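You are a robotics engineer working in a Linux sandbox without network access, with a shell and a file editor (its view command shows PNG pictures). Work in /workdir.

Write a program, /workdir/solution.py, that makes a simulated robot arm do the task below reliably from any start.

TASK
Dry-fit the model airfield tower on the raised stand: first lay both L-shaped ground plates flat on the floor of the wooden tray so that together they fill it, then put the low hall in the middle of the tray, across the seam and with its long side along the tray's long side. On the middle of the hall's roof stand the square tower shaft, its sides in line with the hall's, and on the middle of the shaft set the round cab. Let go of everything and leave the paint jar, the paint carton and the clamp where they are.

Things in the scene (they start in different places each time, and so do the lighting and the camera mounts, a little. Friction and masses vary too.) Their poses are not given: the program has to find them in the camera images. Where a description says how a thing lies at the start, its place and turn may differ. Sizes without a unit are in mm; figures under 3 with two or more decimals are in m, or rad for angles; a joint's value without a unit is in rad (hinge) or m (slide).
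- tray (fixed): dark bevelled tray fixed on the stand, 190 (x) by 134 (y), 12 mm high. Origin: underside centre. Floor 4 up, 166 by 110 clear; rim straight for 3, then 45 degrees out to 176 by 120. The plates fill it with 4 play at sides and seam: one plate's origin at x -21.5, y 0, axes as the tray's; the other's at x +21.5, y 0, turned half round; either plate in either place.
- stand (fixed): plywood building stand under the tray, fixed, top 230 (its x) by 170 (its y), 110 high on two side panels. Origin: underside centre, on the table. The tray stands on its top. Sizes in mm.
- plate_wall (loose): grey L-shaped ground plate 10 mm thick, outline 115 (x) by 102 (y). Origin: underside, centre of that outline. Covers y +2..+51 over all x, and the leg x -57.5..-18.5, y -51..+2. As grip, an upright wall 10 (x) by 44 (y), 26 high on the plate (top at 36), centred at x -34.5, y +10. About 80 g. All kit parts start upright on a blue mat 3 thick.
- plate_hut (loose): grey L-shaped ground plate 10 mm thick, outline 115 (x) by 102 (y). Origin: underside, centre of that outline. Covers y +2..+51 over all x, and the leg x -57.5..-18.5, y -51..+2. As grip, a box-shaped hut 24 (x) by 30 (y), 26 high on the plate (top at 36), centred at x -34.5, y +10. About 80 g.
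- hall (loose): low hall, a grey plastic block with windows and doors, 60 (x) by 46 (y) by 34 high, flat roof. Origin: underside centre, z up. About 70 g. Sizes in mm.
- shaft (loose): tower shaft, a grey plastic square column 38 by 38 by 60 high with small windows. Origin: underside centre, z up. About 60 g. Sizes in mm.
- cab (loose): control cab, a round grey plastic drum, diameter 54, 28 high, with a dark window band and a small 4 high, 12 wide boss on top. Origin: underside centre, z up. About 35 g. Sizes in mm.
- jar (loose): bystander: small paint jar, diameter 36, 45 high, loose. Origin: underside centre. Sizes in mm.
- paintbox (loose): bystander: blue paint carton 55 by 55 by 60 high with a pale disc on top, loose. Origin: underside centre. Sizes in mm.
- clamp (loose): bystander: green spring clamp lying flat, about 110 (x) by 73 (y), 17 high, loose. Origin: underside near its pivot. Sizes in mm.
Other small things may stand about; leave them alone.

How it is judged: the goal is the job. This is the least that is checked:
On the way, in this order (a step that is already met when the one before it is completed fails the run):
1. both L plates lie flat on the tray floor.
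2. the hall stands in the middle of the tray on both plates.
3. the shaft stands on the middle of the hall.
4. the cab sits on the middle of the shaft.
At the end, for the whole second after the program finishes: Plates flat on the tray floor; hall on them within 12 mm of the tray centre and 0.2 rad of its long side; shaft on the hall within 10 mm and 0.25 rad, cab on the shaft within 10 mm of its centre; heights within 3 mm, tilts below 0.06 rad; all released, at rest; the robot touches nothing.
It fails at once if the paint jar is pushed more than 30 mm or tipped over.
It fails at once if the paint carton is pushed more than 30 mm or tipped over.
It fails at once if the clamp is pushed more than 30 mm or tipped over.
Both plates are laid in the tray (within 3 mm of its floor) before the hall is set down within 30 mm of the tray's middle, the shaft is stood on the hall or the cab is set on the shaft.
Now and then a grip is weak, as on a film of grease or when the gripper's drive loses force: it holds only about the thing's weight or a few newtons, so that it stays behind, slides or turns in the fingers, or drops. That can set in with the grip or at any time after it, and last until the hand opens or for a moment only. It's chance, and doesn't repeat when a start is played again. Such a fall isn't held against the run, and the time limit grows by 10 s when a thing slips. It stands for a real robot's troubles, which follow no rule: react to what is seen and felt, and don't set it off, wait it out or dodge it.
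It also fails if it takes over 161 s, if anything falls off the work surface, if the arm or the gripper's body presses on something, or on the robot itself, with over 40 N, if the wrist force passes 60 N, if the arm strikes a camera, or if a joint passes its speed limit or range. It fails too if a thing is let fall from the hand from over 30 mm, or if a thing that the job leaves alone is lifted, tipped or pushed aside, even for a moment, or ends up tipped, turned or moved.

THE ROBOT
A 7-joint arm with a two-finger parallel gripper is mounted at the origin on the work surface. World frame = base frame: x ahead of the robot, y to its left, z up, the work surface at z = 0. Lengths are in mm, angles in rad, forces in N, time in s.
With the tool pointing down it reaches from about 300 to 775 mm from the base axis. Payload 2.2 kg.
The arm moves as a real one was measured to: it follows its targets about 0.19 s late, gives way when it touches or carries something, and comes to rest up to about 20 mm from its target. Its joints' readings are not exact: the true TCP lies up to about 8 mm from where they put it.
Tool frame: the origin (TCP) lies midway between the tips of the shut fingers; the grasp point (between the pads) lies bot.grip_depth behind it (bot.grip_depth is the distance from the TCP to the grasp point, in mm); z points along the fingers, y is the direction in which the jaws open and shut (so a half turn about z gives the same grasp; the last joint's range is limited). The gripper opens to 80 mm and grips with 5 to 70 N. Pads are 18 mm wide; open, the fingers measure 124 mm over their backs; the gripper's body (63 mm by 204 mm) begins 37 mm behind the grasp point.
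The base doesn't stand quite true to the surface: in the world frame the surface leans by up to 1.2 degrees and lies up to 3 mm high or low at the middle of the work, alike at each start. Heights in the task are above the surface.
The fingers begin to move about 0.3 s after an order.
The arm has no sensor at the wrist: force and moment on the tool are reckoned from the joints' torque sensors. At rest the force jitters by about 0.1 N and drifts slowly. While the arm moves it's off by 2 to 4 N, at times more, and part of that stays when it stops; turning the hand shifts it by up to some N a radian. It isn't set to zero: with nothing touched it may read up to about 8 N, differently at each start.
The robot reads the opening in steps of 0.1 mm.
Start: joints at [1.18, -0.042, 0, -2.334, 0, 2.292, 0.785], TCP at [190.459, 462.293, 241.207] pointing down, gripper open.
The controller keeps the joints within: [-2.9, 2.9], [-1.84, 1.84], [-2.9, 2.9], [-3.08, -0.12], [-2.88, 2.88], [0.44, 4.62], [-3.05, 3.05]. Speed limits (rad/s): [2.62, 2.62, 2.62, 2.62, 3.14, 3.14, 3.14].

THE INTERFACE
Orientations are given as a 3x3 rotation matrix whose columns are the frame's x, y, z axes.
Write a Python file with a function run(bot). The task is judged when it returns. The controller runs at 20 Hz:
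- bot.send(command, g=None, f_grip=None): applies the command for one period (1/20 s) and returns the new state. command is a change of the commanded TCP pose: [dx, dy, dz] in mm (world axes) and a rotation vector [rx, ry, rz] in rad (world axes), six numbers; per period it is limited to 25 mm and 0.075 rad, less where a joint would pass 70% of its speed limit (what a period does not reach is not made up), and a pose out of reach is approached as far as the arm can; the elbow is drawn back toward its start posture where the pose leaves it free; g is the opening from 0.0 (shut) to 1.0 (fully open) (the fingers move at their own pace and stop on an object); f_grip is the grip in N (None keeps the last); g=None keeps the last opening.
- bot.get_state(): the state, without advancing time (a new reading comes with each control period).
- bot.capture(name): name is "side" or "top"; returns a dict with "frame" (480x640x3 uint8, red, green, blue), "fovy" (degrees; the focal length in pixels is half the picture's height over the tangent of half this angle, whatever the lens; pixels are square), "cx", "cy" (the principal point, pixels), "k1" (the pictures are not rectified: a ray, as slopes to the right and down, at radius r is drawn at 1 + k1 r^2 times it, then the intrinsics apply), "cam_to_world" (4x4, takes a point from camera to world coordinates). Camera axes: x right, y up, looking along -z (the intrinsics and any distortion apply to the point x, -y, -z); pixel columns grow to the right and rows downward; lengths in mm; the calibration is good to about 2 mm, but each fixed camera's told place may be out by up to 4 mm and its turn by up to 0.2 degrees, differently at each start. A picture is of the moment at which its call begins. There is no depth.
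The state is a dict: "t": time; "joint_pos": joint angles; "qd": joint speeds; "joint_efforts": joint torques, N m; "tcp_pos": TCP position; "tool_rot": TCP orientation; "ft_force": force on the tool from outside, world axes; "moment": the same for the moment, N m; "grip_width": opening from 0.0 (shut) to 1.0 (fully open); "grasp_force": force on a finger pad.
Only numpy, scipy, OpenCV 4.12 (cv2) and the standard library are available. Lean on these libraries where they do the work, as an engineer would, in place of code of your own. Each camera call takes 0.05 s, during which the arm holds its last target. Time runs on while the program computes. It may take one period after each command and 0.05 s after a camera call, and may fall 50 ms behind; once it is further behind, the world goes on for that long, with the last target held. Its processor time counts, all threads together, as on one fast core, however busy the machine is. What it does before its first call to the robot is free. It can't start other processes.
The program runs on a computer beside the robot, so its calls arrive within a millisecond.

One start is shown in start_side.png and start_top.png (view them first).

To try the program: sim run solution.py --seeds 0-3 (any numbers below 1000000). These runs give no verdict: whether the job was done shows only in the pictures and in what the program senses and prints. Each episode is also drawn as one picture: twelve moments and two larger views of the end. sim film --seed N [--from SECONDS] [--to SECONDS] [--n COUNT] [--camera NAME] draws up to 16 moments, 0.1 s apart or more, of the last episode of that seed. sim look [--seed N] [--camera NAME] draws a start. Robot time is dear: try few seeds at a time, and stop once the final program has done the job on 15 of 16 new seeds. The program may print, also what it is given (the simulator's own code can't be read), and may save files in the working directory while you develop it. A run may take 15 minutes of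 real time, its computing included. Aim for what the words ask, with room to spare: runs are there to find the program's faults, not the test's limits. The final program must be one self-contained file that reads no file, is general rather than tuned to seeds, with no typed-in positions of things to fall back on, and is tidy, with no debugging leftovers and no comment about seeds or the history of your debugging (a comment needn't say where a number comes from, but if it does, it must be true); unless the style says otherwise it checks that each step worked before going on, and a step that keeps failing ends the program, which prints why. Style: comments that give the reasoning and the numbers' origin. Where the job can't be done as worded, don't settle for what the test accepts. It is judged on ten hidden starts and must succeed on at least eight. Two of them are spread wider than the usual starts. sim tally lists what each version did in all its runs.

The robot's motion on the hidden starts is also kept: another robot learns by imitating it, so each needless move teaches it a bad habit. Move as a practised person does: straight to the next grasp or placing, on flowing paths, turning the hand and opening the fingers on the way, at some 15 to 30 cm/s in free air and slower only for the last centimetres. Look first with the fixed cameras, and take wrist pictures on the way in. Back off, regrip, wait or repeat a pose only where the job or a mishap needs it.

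View /workdir/start_side.png

View /workdir/start_top.png

```bash
cd /workdir; ls -la; sim --help; nproc; python3 -c "import cv2,scipy,numpy;print(cv2.__version__,scipy.__version__,numpy.__version__)"; python3 -c "import matplotlib"
```

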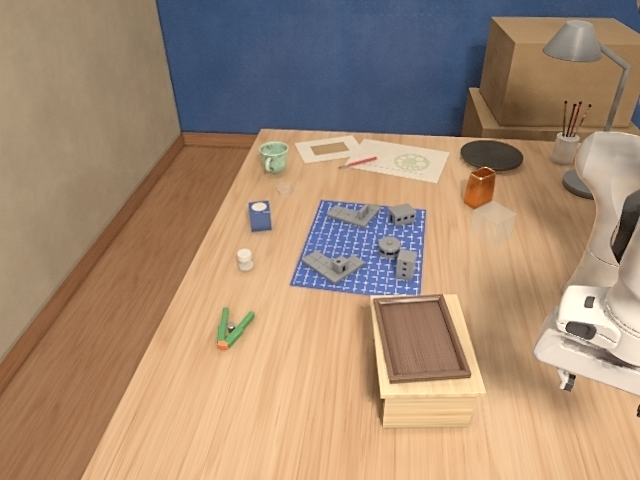

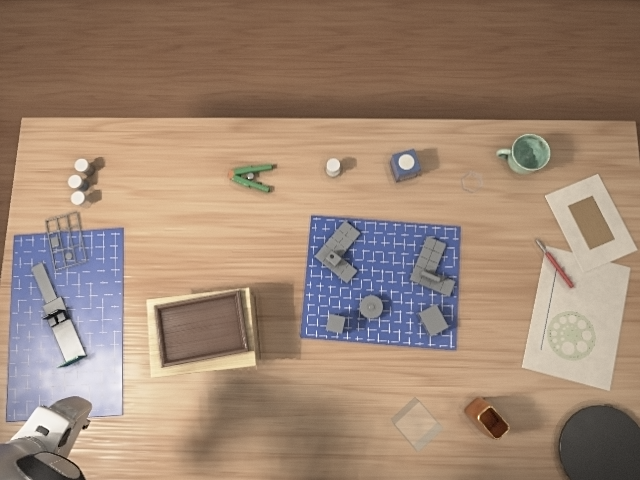

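```text
total 768
drwxr-xr-x  3 agent agent   4096 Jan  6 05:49 .
drwxr-xr-x 23 root  root    4096 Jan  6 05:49 ..
drwxr-xr-x  2 agent agent   4096 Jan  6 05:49 pics
-rw-r--r--  1 agent agent 383690 Jan  1  1970 start_side.png
-rw-r--r--  1 agent agent 386308 Jan  1  1970 start_top.png
usage: sim [-h] {run,look,film,tally} ...

positional arguments:
  {run,look,film,tally}

options:
  -h, --help            show this help message and exit
4
4.12.0 1.16.1 2.3.5
Traceback (most recent call last):
  File "<string>", line 1, in <module>
    import matplotlib
ModuleNotFoundError: No module named 'matplotlib'
```

```bash
cd /workdir; for c in run look film tally; do sim $c --help; done; ls pics; sim tally
```

```text
usage: sim run [-h] [--seeds SEEDS] [--film] program

positional arguments:
  program

options:
  -h, --help     show this help message and exit
  --seeds SEEDS
  --film
usage: sim look [-h] [--seed SEED] [--camera CAMERA]

options:
  -h, --help       show this help message and exit
  --seed SEED
  --camera CAMERA
usage: sim film [-h] [--seed SEED] [--from START] [--to STOP] [--n N]
                [--camera CAMERA]

options:
  -h, --help       show this help message and exit
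  --seed SEED
  --from START
  --to STOP
  --n N
  --camera CAMERA
usage: sim tally [-h] [program]

positional arguments:
  program

options:
  -h, --help  show this help message and exit
no runs yet
```

```bash
cd /workdir; mkdir -p data; cat > grab.py <<'E'
import numpy as np, pickle, time, os
def run(bot):
    s=bot.get_state()
    d={'s':s,'gd':bot.grip_depth}
    for n in ('top','side'):
        d[n]=[bot.capture(n) for i in range(2)]
    k=len(os.listdir('/workdir/data'))
    pickle.dump(d,open('/workdir/data/g%d_%d.pk'%(time.time()*1000,os.getpid()),'wb'))
    print(s,bot.grip_depth,[a for a in dir(bot) if a[0]!='_'])
    for n in ('top','side'): print({k:v for k,v in d[n][0].items() if k!='frame'})
E
time sim run grab.py --seeds 0-1; ls data pics; time sim look --seed 2
```

```text
seed 0: ran (1.5 s)
  peaks (forces smoothed over 0.04 s; joint_speed as a share of its limit): {'wrist_N': 0.04, 'joint_speed': 0.0}
  printed:
    {'t': 0.0, 'joint_pos': array([ 1.17991294e+00, -3.49043527e-02,  1.26194255e-04, -2.33349748e+00,
           -6.19620520e-06,  2.29248353e+00,  7.85403568e-01]), 'qd': array([-8.54463857e-04, -7.20885332e-05, -8.92133524e-04,  6.34574130e-05,
            4.14361632e-04,  1.32816860e-03,  3.94325485e-05]), 'joint_efforts': array([  0.32396852, -29.94639422,   0.27965418,  21.76468815,
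             0.71703168,   1.80169262,  -0.27501954]), 'tcp_pos': array([190.32079675, 462.00767363, 238.10407289]), 'tool_rot': array([[ 3.80883908e-01,  9.24619961e-01, -2.31868786e-03],
           [ 9.24602683e-01, -3.80890966e-01, -5.65247109e-03],
           [-6.10955486e-03,  9.07026539e-06, -9.99981336e-01]]), 'ft_force': array([ 2.74947204,  3.53259142, -5.80533577]), 'moment': array([ 0.43897953, -0.71193145, -0.22776017]), 'grasp_force': 0.0, 'grip_width': 1.0004347826086957} 8.8 ['PlanningError', 'capture', 'get_state', 'grip_depth', 'send']
    {'fovy': 50.71462838726669, 'cx': 327.4777649063099, 'cy': 236.95743973642354, 'k1': -0.023624816663813608, 'cam_to_world': array([[-5.84592600e-03,  9.84041688e-01, -1.77842010e-01,
             4.10200385e+02],
           [-9.99982901e-01, -5.72590346e-03,  1.18812388e-03,
            -3.08584173e+01],
           [ 1.50857244e-04,  1.77845915e-01,  9.84058336e-01,
             1.21562248e+03],
           [ 0.00000000e+00,  0.00000000e+00,  0.00000000e+00,
             1.00000000e+00]])}
    {'fovy': 50.46360176224556, 'cx': 320.94974782787733, 'cy': 240.9670377405352, 'k1': -0.05158116642610931, 'cam_to_world': array([[-9.85318276e-01,  1.27402363e-01, -1.13650926e-01,
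             4.85567062e+02],
           [-1.67521653e-01, -5.93071029e-01,  7.87529841e-01,
             8.70804318e+02],
           [ 3.29300912e-02,  7.95006536e-01,  6.05706378e-01,
             7.84662018e+02],
           [ 0.00000000e+00,  0.00000000e+00,  0.00000000e+00,
             1.00000000e+00]])}
seed 1: ran (1.5 s)
  peaks (forces smoothed over 0.04 s; joint_speed as a share of its limit): {'wrist_N': 0.04, 'joint_speed': 0.0}
  printed:
    {'t': 0.0, 'joint_pos': array([ 1.17991523e+00, -3.49022507e-02,  1.22995588e-04, -2.33349976e+00,
           -5.54828387e-06,  2.29248960e+00,  7.85399034e-01]), 'qd': array([-0.00073519,  0.00023083,  0.00066403,  0.00076908,  0.00051675,
            0.00070904,  0.00027311]), 'joint_efforts': array([  0.64904522, -28.57258072,   0.62370888,  23.44035979,
             0.36633699,   3.27171627,  -0.29585971]), 'tcp_pos': array([190.32121254, 462.00770715, 238.1025706 ]), 'tool_rot': array([[ 3.80880951e-01,  9.24621179e-01, -2.31860562e-03],
           [ 9.24603913e-01, -3.80888008e-01, -5.65068619e-03],
           [-6.10787320e-03,  8.44689974e-06, -9.99981347e-01]]), 'ft_force': array([ 0.04205693, -4.61679883, -1.53068566]), 'moment': array([-0.22120608,  0.06630387, -0.24175374]), 'grasp_force': 0.0, 'grip_width': 1.0004347826086957} 8.8 ['PlanningError', 'capture', 'get_state', 'grip_depth', 'send']
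    {'fovy': 50.71462838726669, 'cx': 327.4777649063099, 'cy': 236.95743973642354, 'k1': -0.023624816663813608, 'cam_to_world': array([[-4.15993164e-02,  9.81728303e-01, -1.85685317e-01,
             3.95589824e+02],
           [-9.99093169e-01, -4.25607342e-02, -1.19279514e-03,
            -2.10817899e+01],
           [-9.07390417e-03,  1.85467312e-01,  9.82608539e-01,
             1.23856182e+03],
           [ 0.00000000e+00,  0.00000000e+00,  0.00000000e+00,
             1.00000000e+00]])}
    {'fovy': 50.46360176224556, 'cx': 320.94974782787733, 'cy': 240.9670377405352, 'k1': -0.05158116642610931, 'cam_to_world': array([[-9.90328767e-01,  8.48991089e-02, -1.09731828e-01,
             4.85340702e+02],
           [-1.38740459e-01, -6.06772974e-01,  7.82673395e-01,
             8.85315623e+02],
           [-1.34033987e-04,  7.90328222e-01,  6.12683673e-01,
             7.98872731e+02],
           [ 0.00000000e+00,  0.00000000e+00,  0.00000000e+00,
             1.00000000e+00]])}
2 run
data:
g1799214594287_911.pk
g1799214594313_912.pk

pics:
picture: /workdir/pics/look_1.png

real	0m6.668s
user	0m0.063s
sys	0m0.001s

real	0m4.069s
user	0m0.051s
sys	0m0.010s
```

```bash
cd /workdir; sed -i '/print/d' grab.py; sim run grab.py --seeds 2-11 | grep -c ran; cat > v.py <<'E'
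import pickle,glob,cv2,numpy as np
fs=sorted(glob.glob('data/g*.pk'))
D=[pickle.load(open(f,'rb')) for f in fs]
for n in ('top','side'):
    im=[d[n][0]['frame'][...,::-1] for d in D[:12]]
    cv2.imwrite('pics/all_%s.png'%n,np.vstack([np.hstack(im[i*3:i*3+3]) for i in range(4)]))
for d in D: print(d['top'][0]['cam_to_world'][:3,3].round(),d['side'][0]['cam_to_world'][:3,3].round(), (d['top'][0]['frame'].astype(float)-d['top'][1]['frame']).std())
d=D[0]
cv2.imwrite('pics/z.png',np.vstack([cv2.resize(d['top'][0]['frame'][190:390,130:480,::-1],None,fx=4,fy=4,interpolation=cv2.INTER_CUBIC),cv2.resize(d['side'][0]['frame'][180:440,200:550,::-1],None,fx=4,fy=4,interpolation=cv2.INTER_CUBIC)]))
E
python3 v.py
```

View /workdir/pics/all_top.png

View /workdir/pics/all_side.png

View /workdir/pics/z.png

```text
10
[ 410.  -31. 1216.] [486. 871. 785.] 2.0117689862476875
[ 396.  -21. 1239.] [485. 885. 799.] 2.091299098433153
[ 405.   -3. 1241.] [481. 888. 820.] 2.1260200577166835
[ 419.  -20. 1243.] [465. 893. 785.] 2.008170399893189
[ 404.   -9. 1230.] [470. 882. 803.] 2.1342016321311044
[ 396.  -34. 1243.] [501. 859. 813.] 2.006624974471825
[ 432.  -35. 1230.] [487. 869. 796.] 2.056360948637239
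[ 393.  -29. 1222.] [468. 865. 804.] 2.023437696692393
[ 404.  -22. 1242.] [499. 887. 808.] 1.973738684256991
[ 426.  -11. 1232.] [501. 873. 822.] 2.213404197311421
[ 403.  -29. 1248.] [492. 869. 825.] 2.0668395674442466
[ 431.  -29. 1248.] [503. 888. 822.] 2.12925938544104
```

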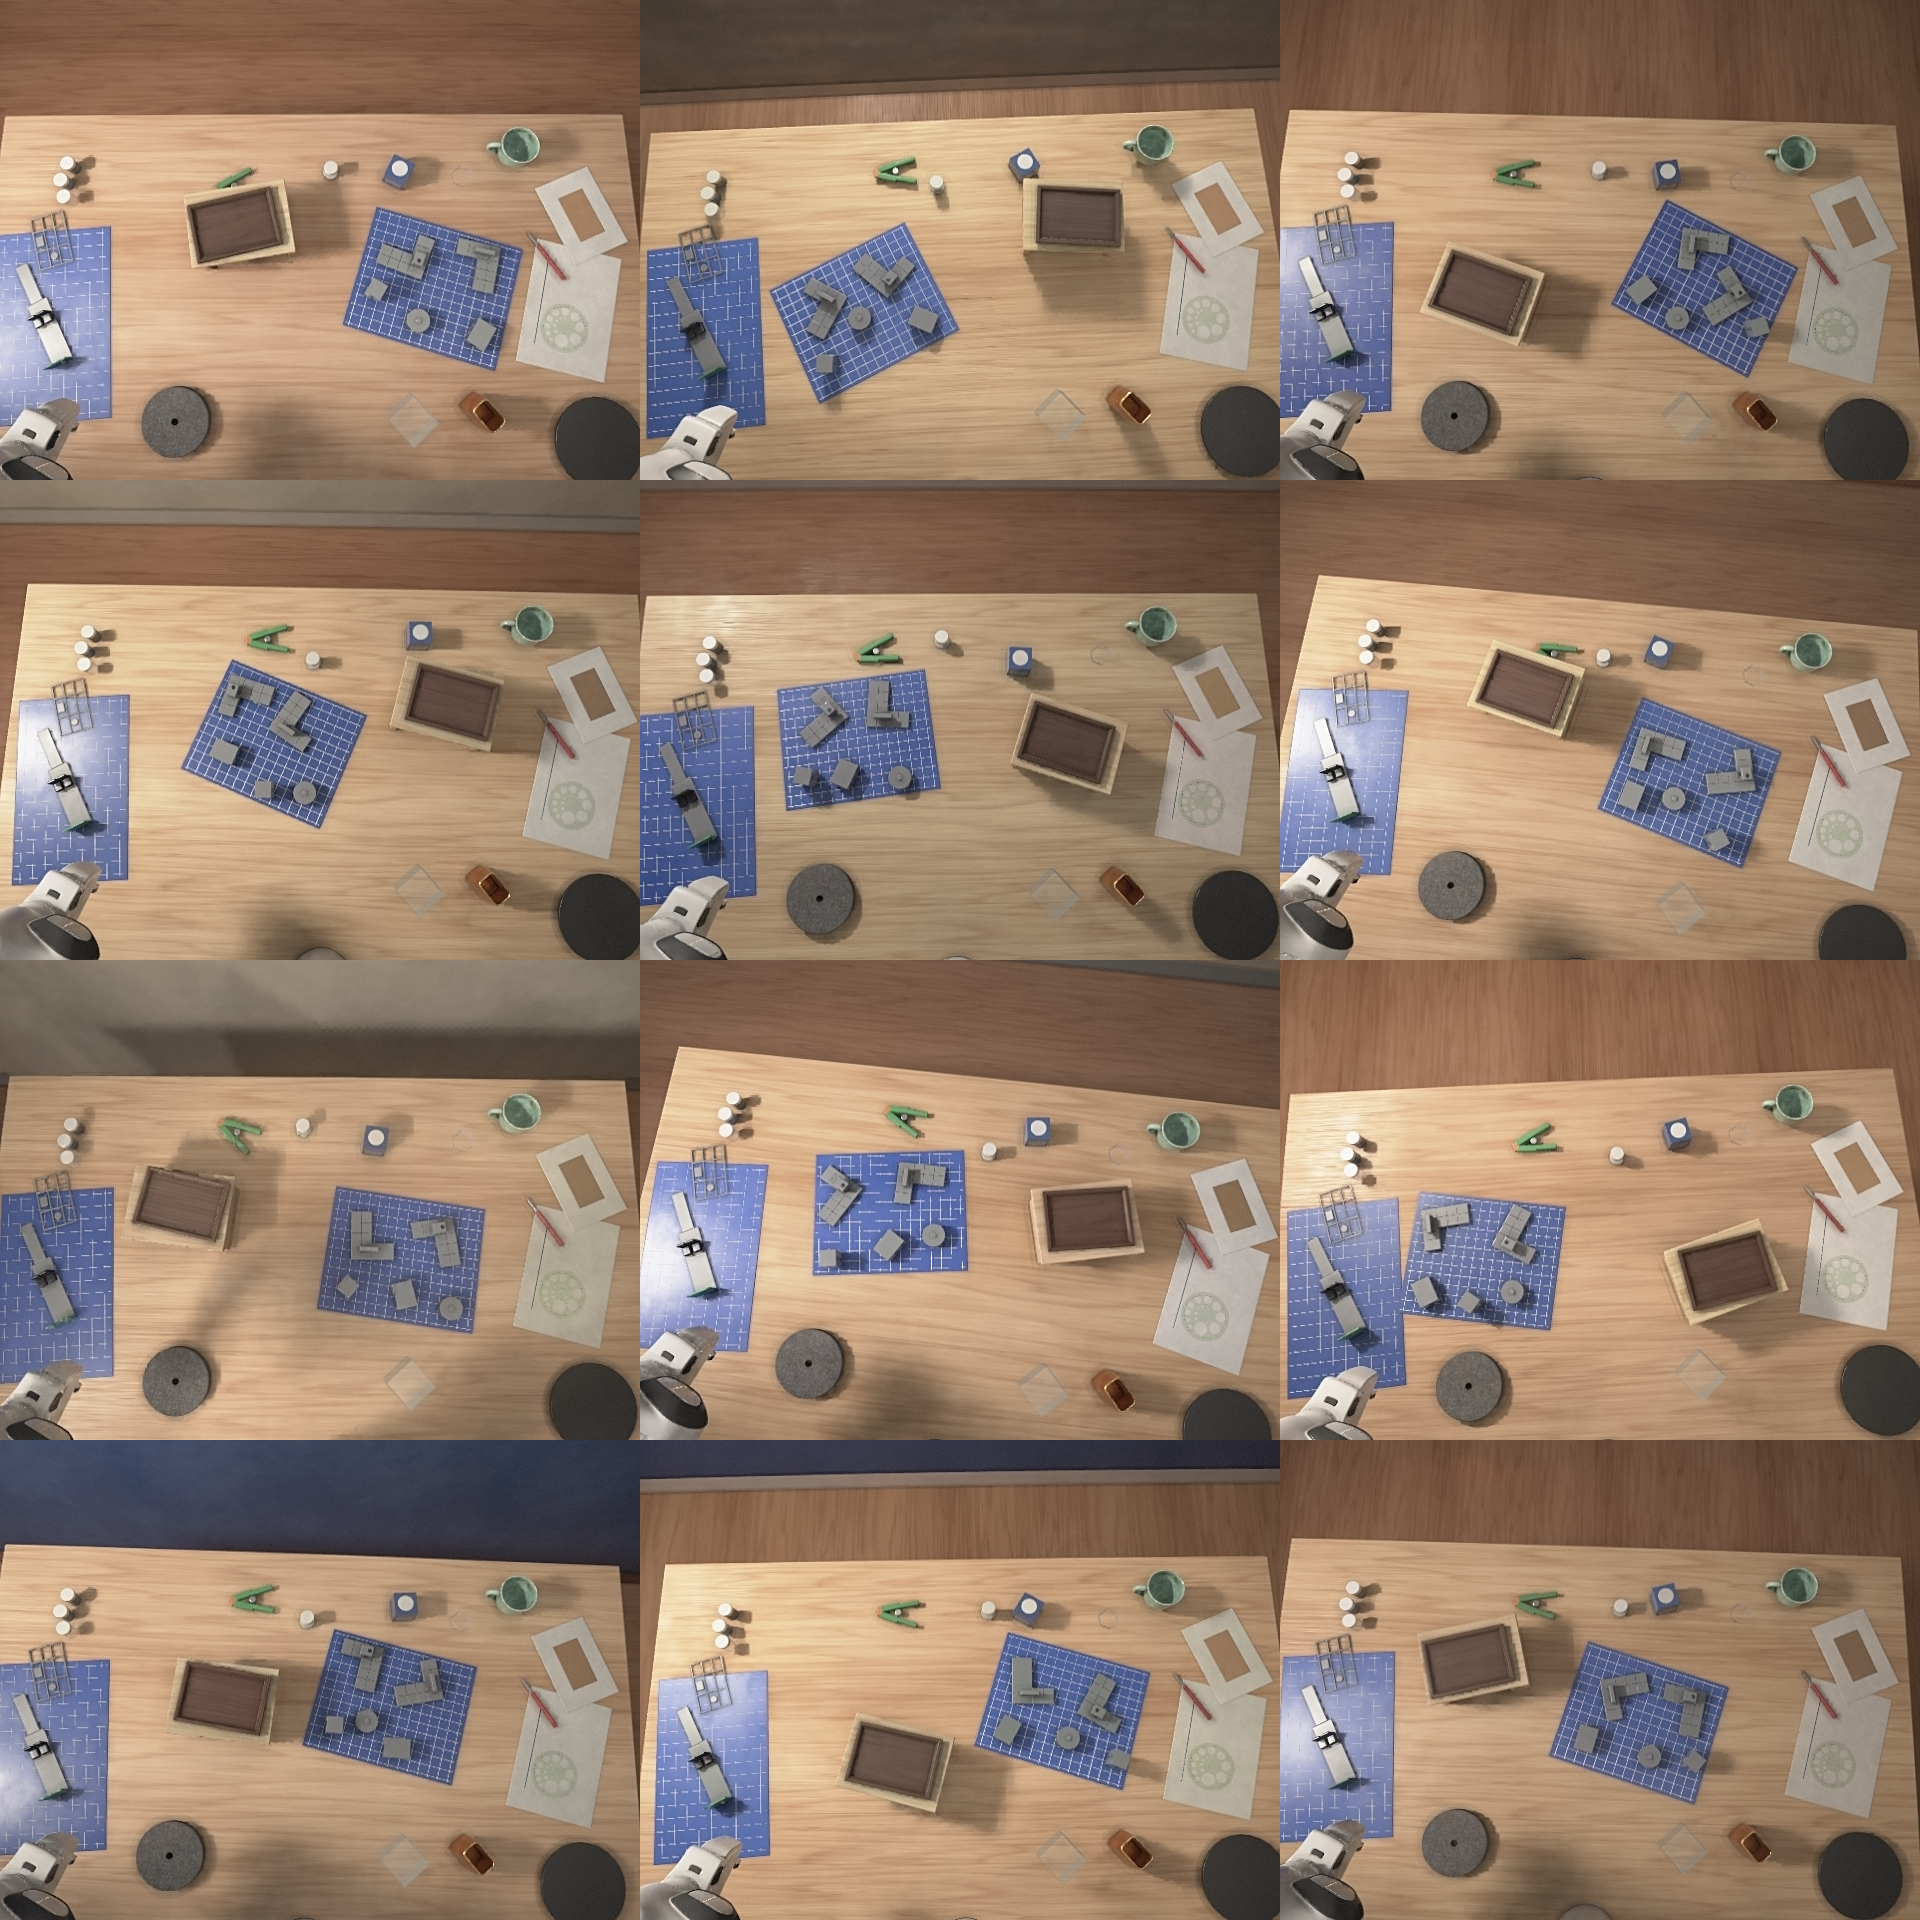

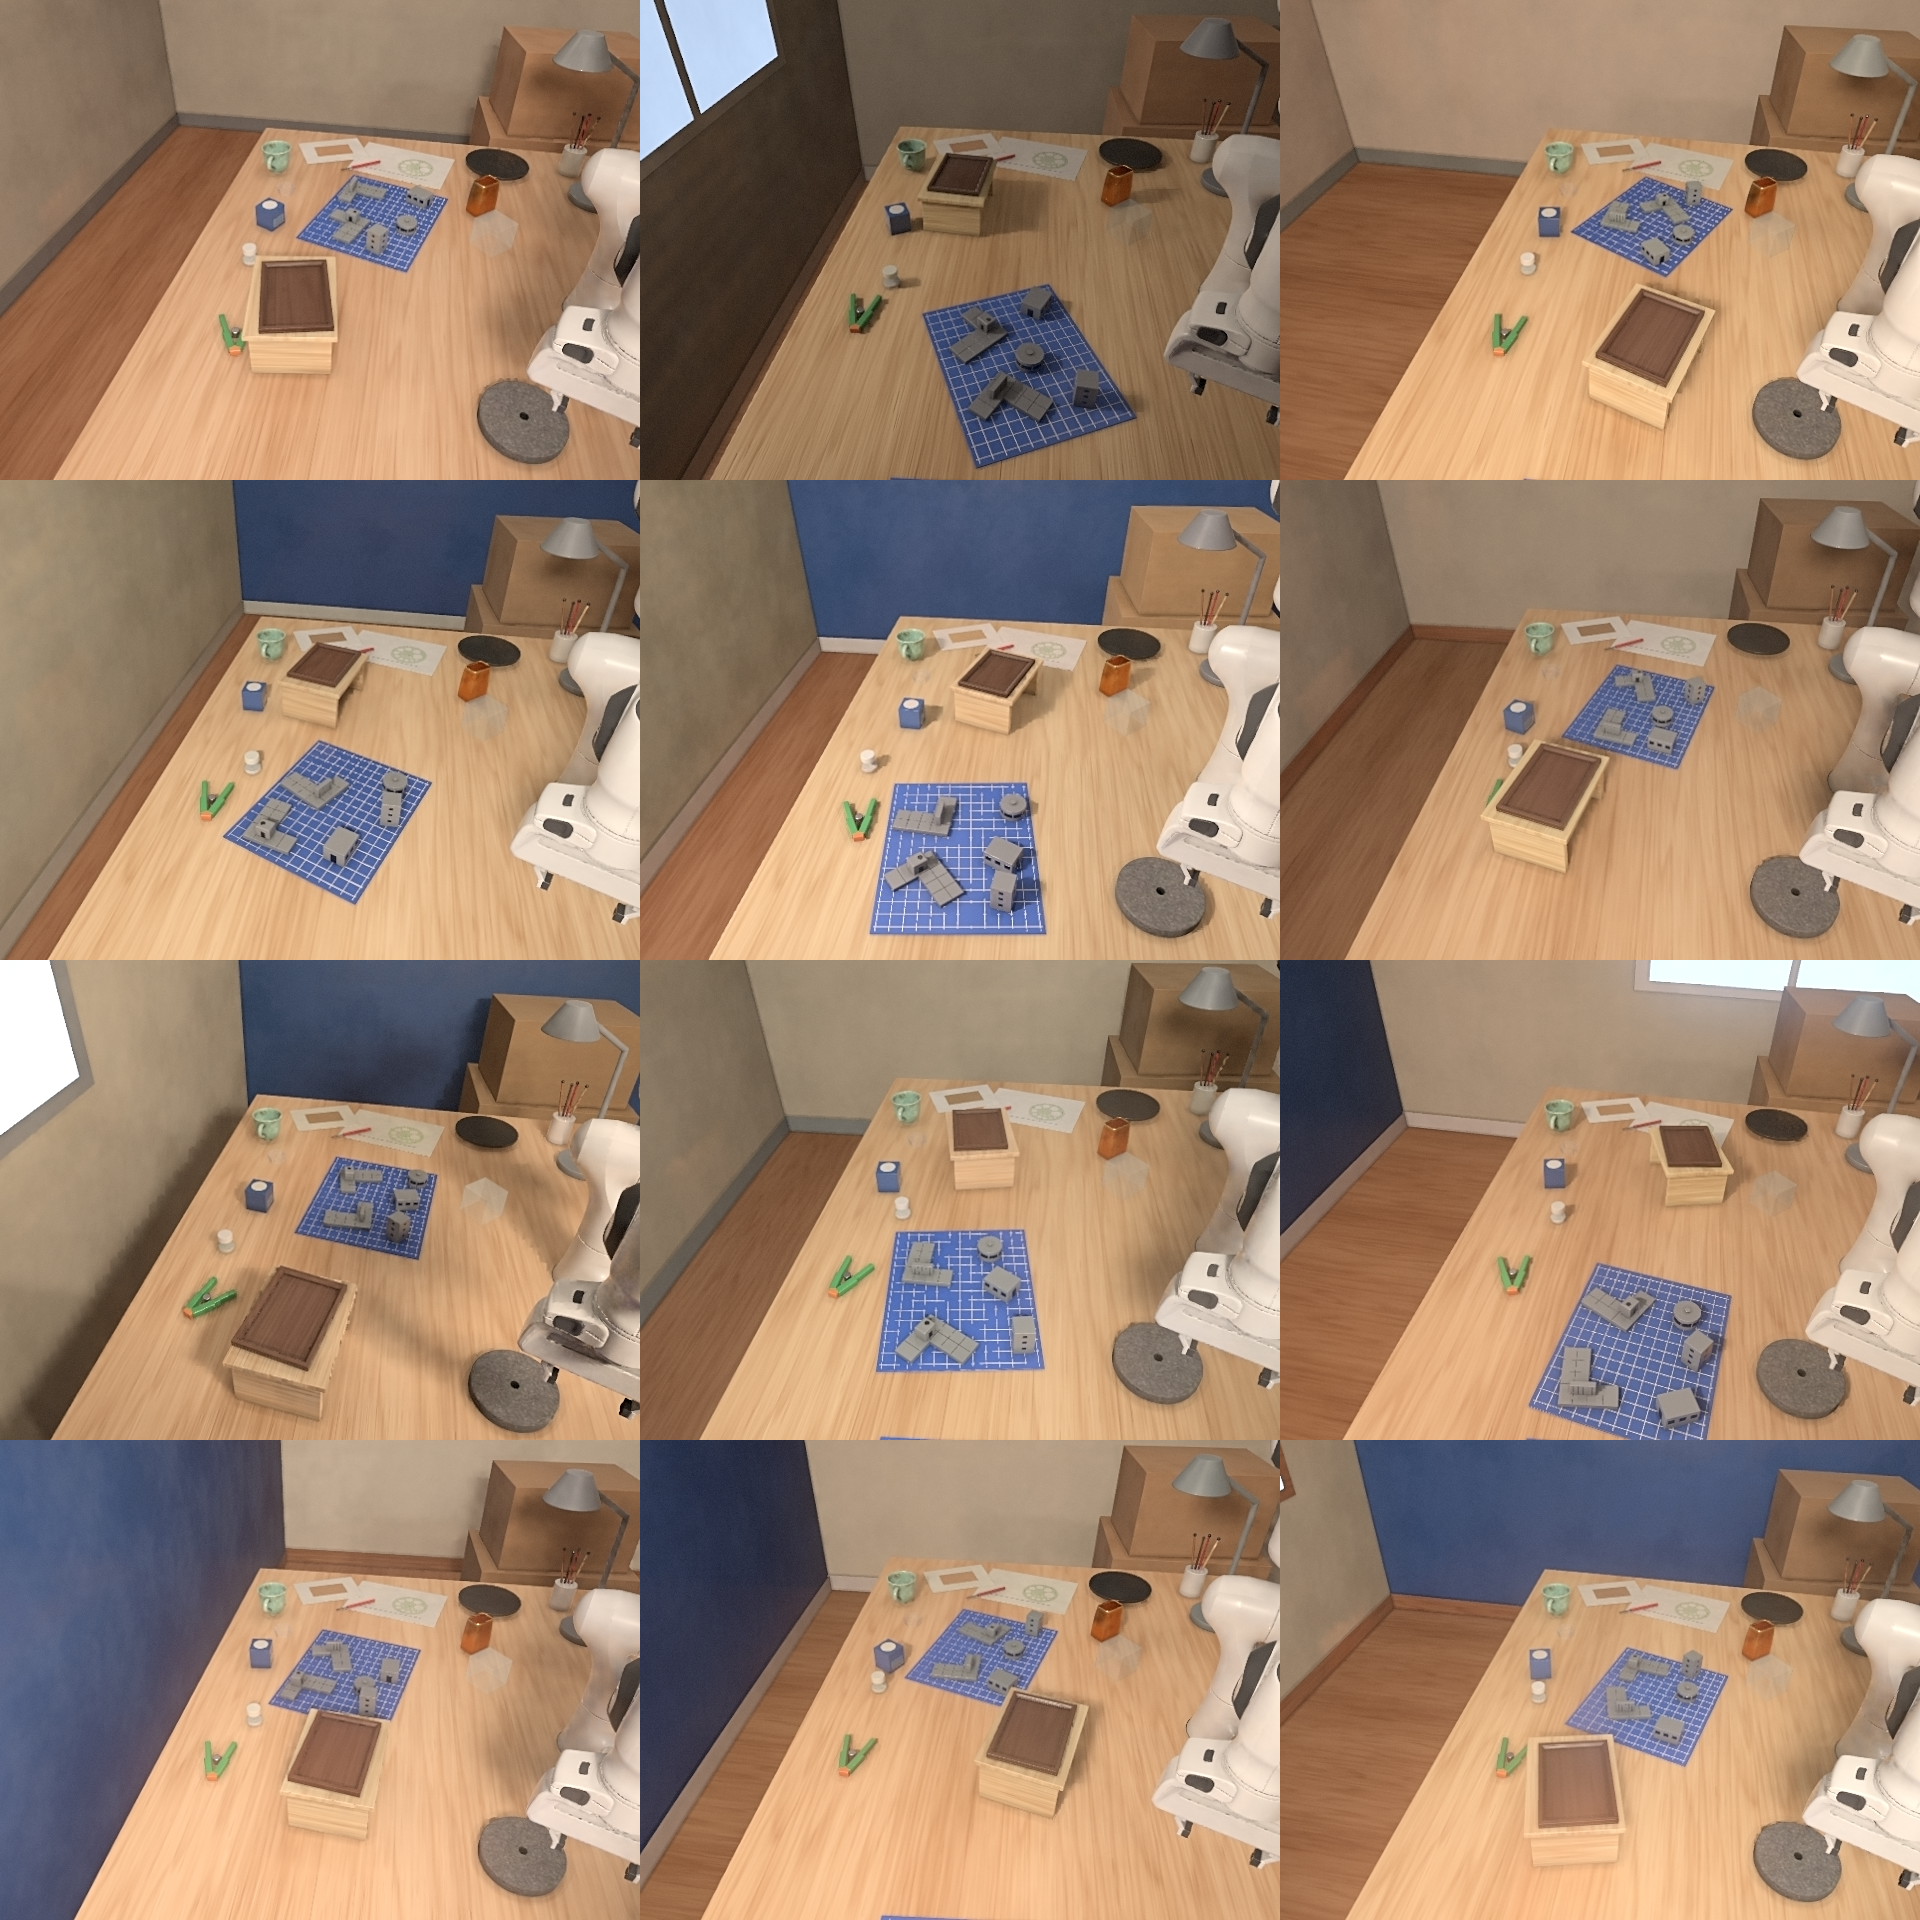

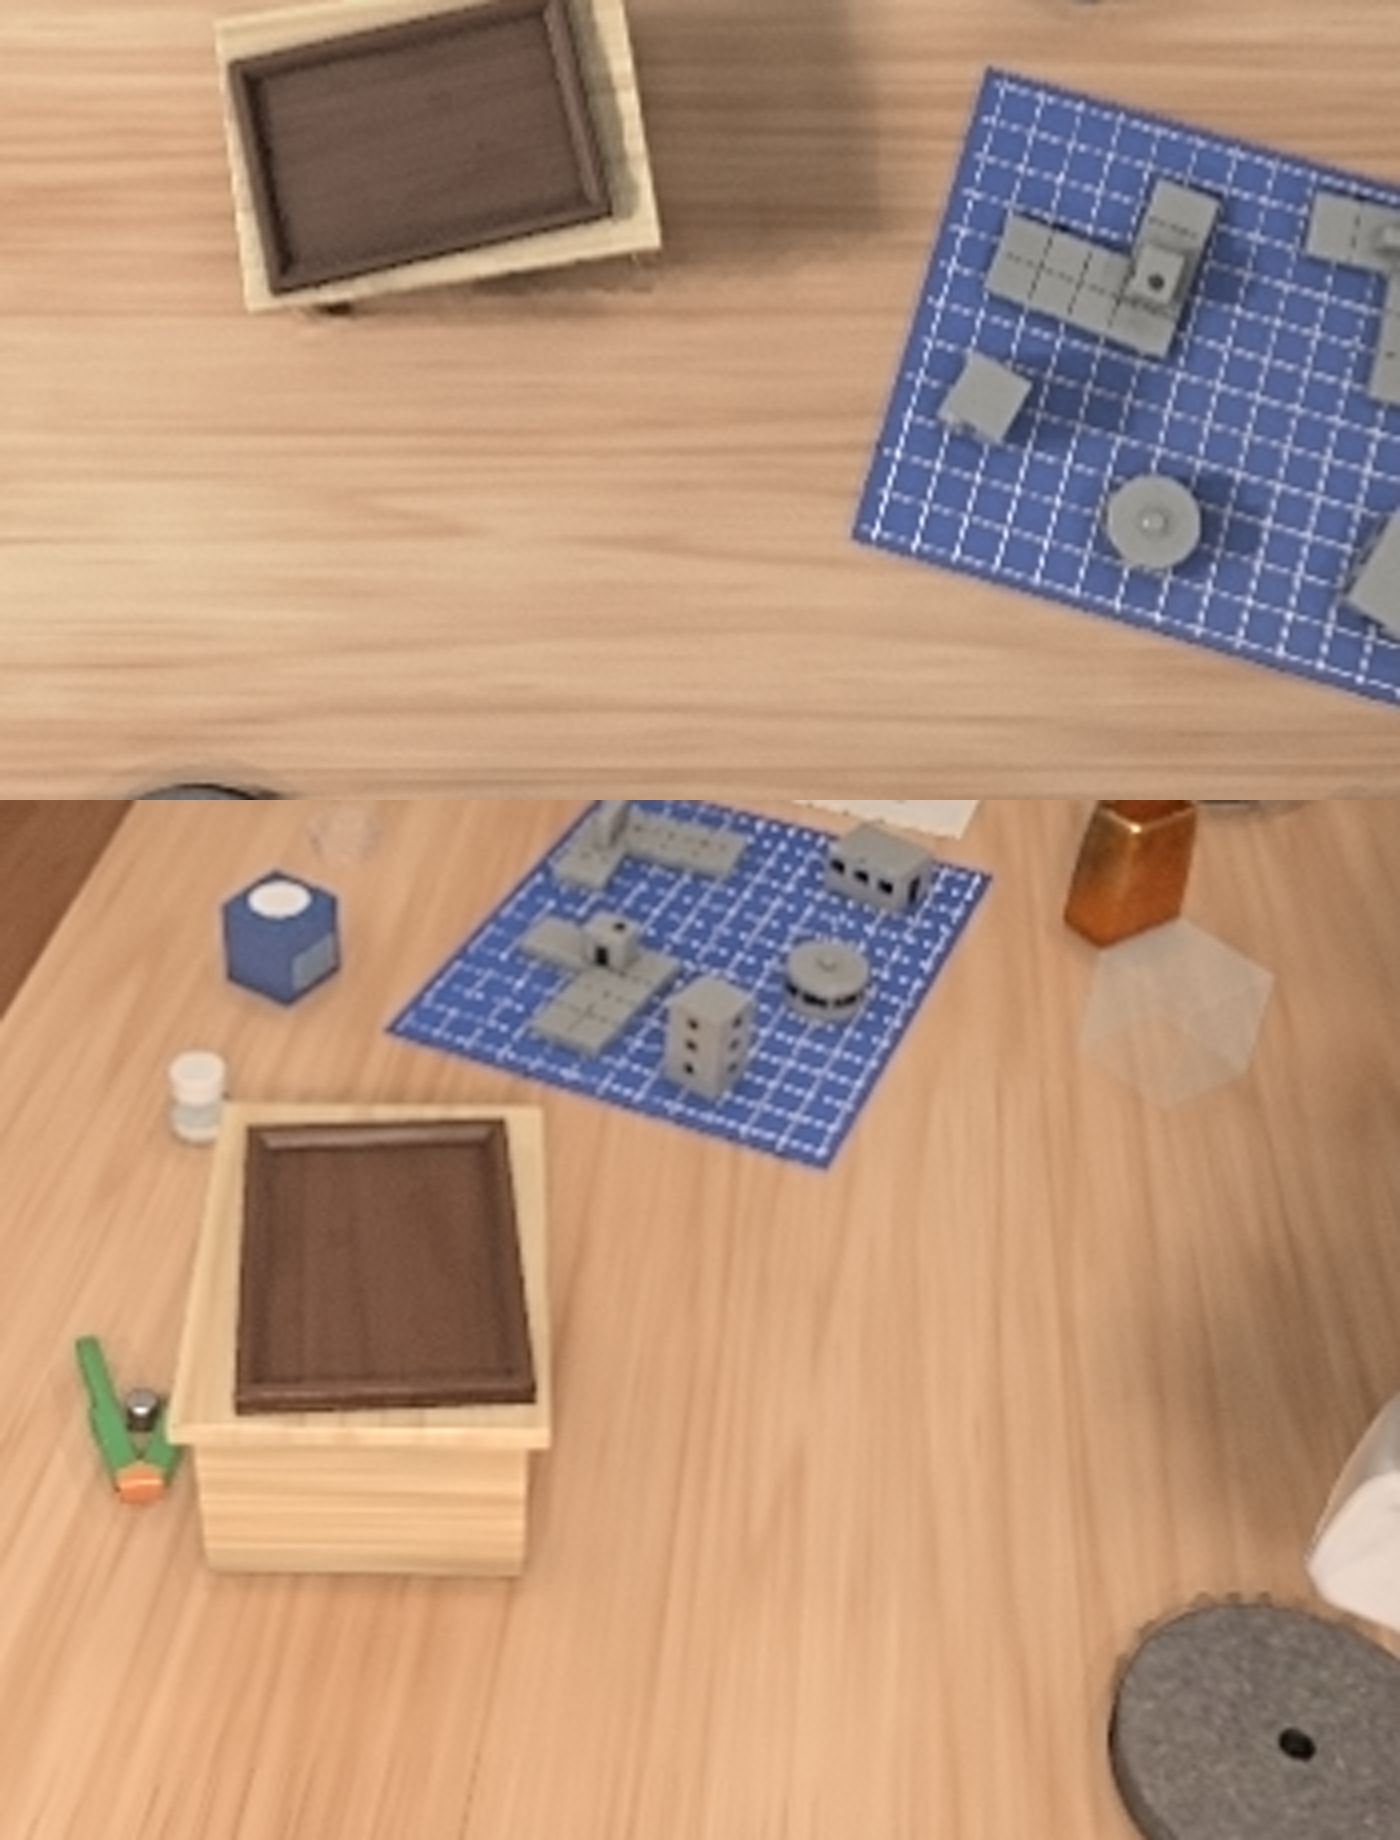

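```bash
cd /workdir; cat > v2.py <<'E'
import pickle,glob,cv2,numpy as np
fs=sorted(glob.glob('data/g*.pk'))
D=[pickle.load(open(f,'rb')) for f in fs]
f=D[0]['top'][0]['frame']
np.set_printoptions(linewidth=200)
print(f[320,398:440].T); print(f[230,180:200].T)
out=[]
for n in ('top','side'):
  im=[]
  for d in [D[i] for i in (0,1,6,8,9,11)]:
    f=d[n][0]['frame'].astype(np.float32)+5
    c=np.log(f[...,0]/f[...,2]); 
    im.append(cv2.applyColorMap(np.clip(128+c*200,0,255).astype(np.uint8),cv2.COLORMAP_TURBO))
  out+= [np.hstack(im[:3]),np.hstack(im[3:])]
cv2.imwrite('pics/z.png',np.vstack(out))
E
python3 v2.py
```

View /workdir/pics/z.png

```text
[[ 84  82  84  79  77 104 110  92  98 170 153 152 152 151 152 146 147 149 193 155 157 156 152 116 137 142 144 153 153 152 155 145  59  55  55  58  60  84 128  64  67  68]
 [100  97  98  91  87 111 115  95  99 170 152 151 150 149 150 145 146 147 192 153 155 154 150 114 135 140 142 151 151 152 156 147  63  61  62  65  67  90 135  71  74  76]
 [151 146 144 133 123 140 137 110 108 173 151 147 146 144 145 140 141 142 187 148 150 150 145 109 130 135 137 147 147 150 158 156  80  84  89  94  95 117 161  98 104 108]]
[[222 219 218 216 216 215 207 234 234 219 208 144 114 112  89  59  50  58  78  90]
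 [176 173 172 171 171 172 167 198 202 190 181 119  90  90  70  41  34  41  60  71]
 [139 137 135 134 135 135 131 162 168 158 153  96  72  75  58  31  25  33  51  61]]
```

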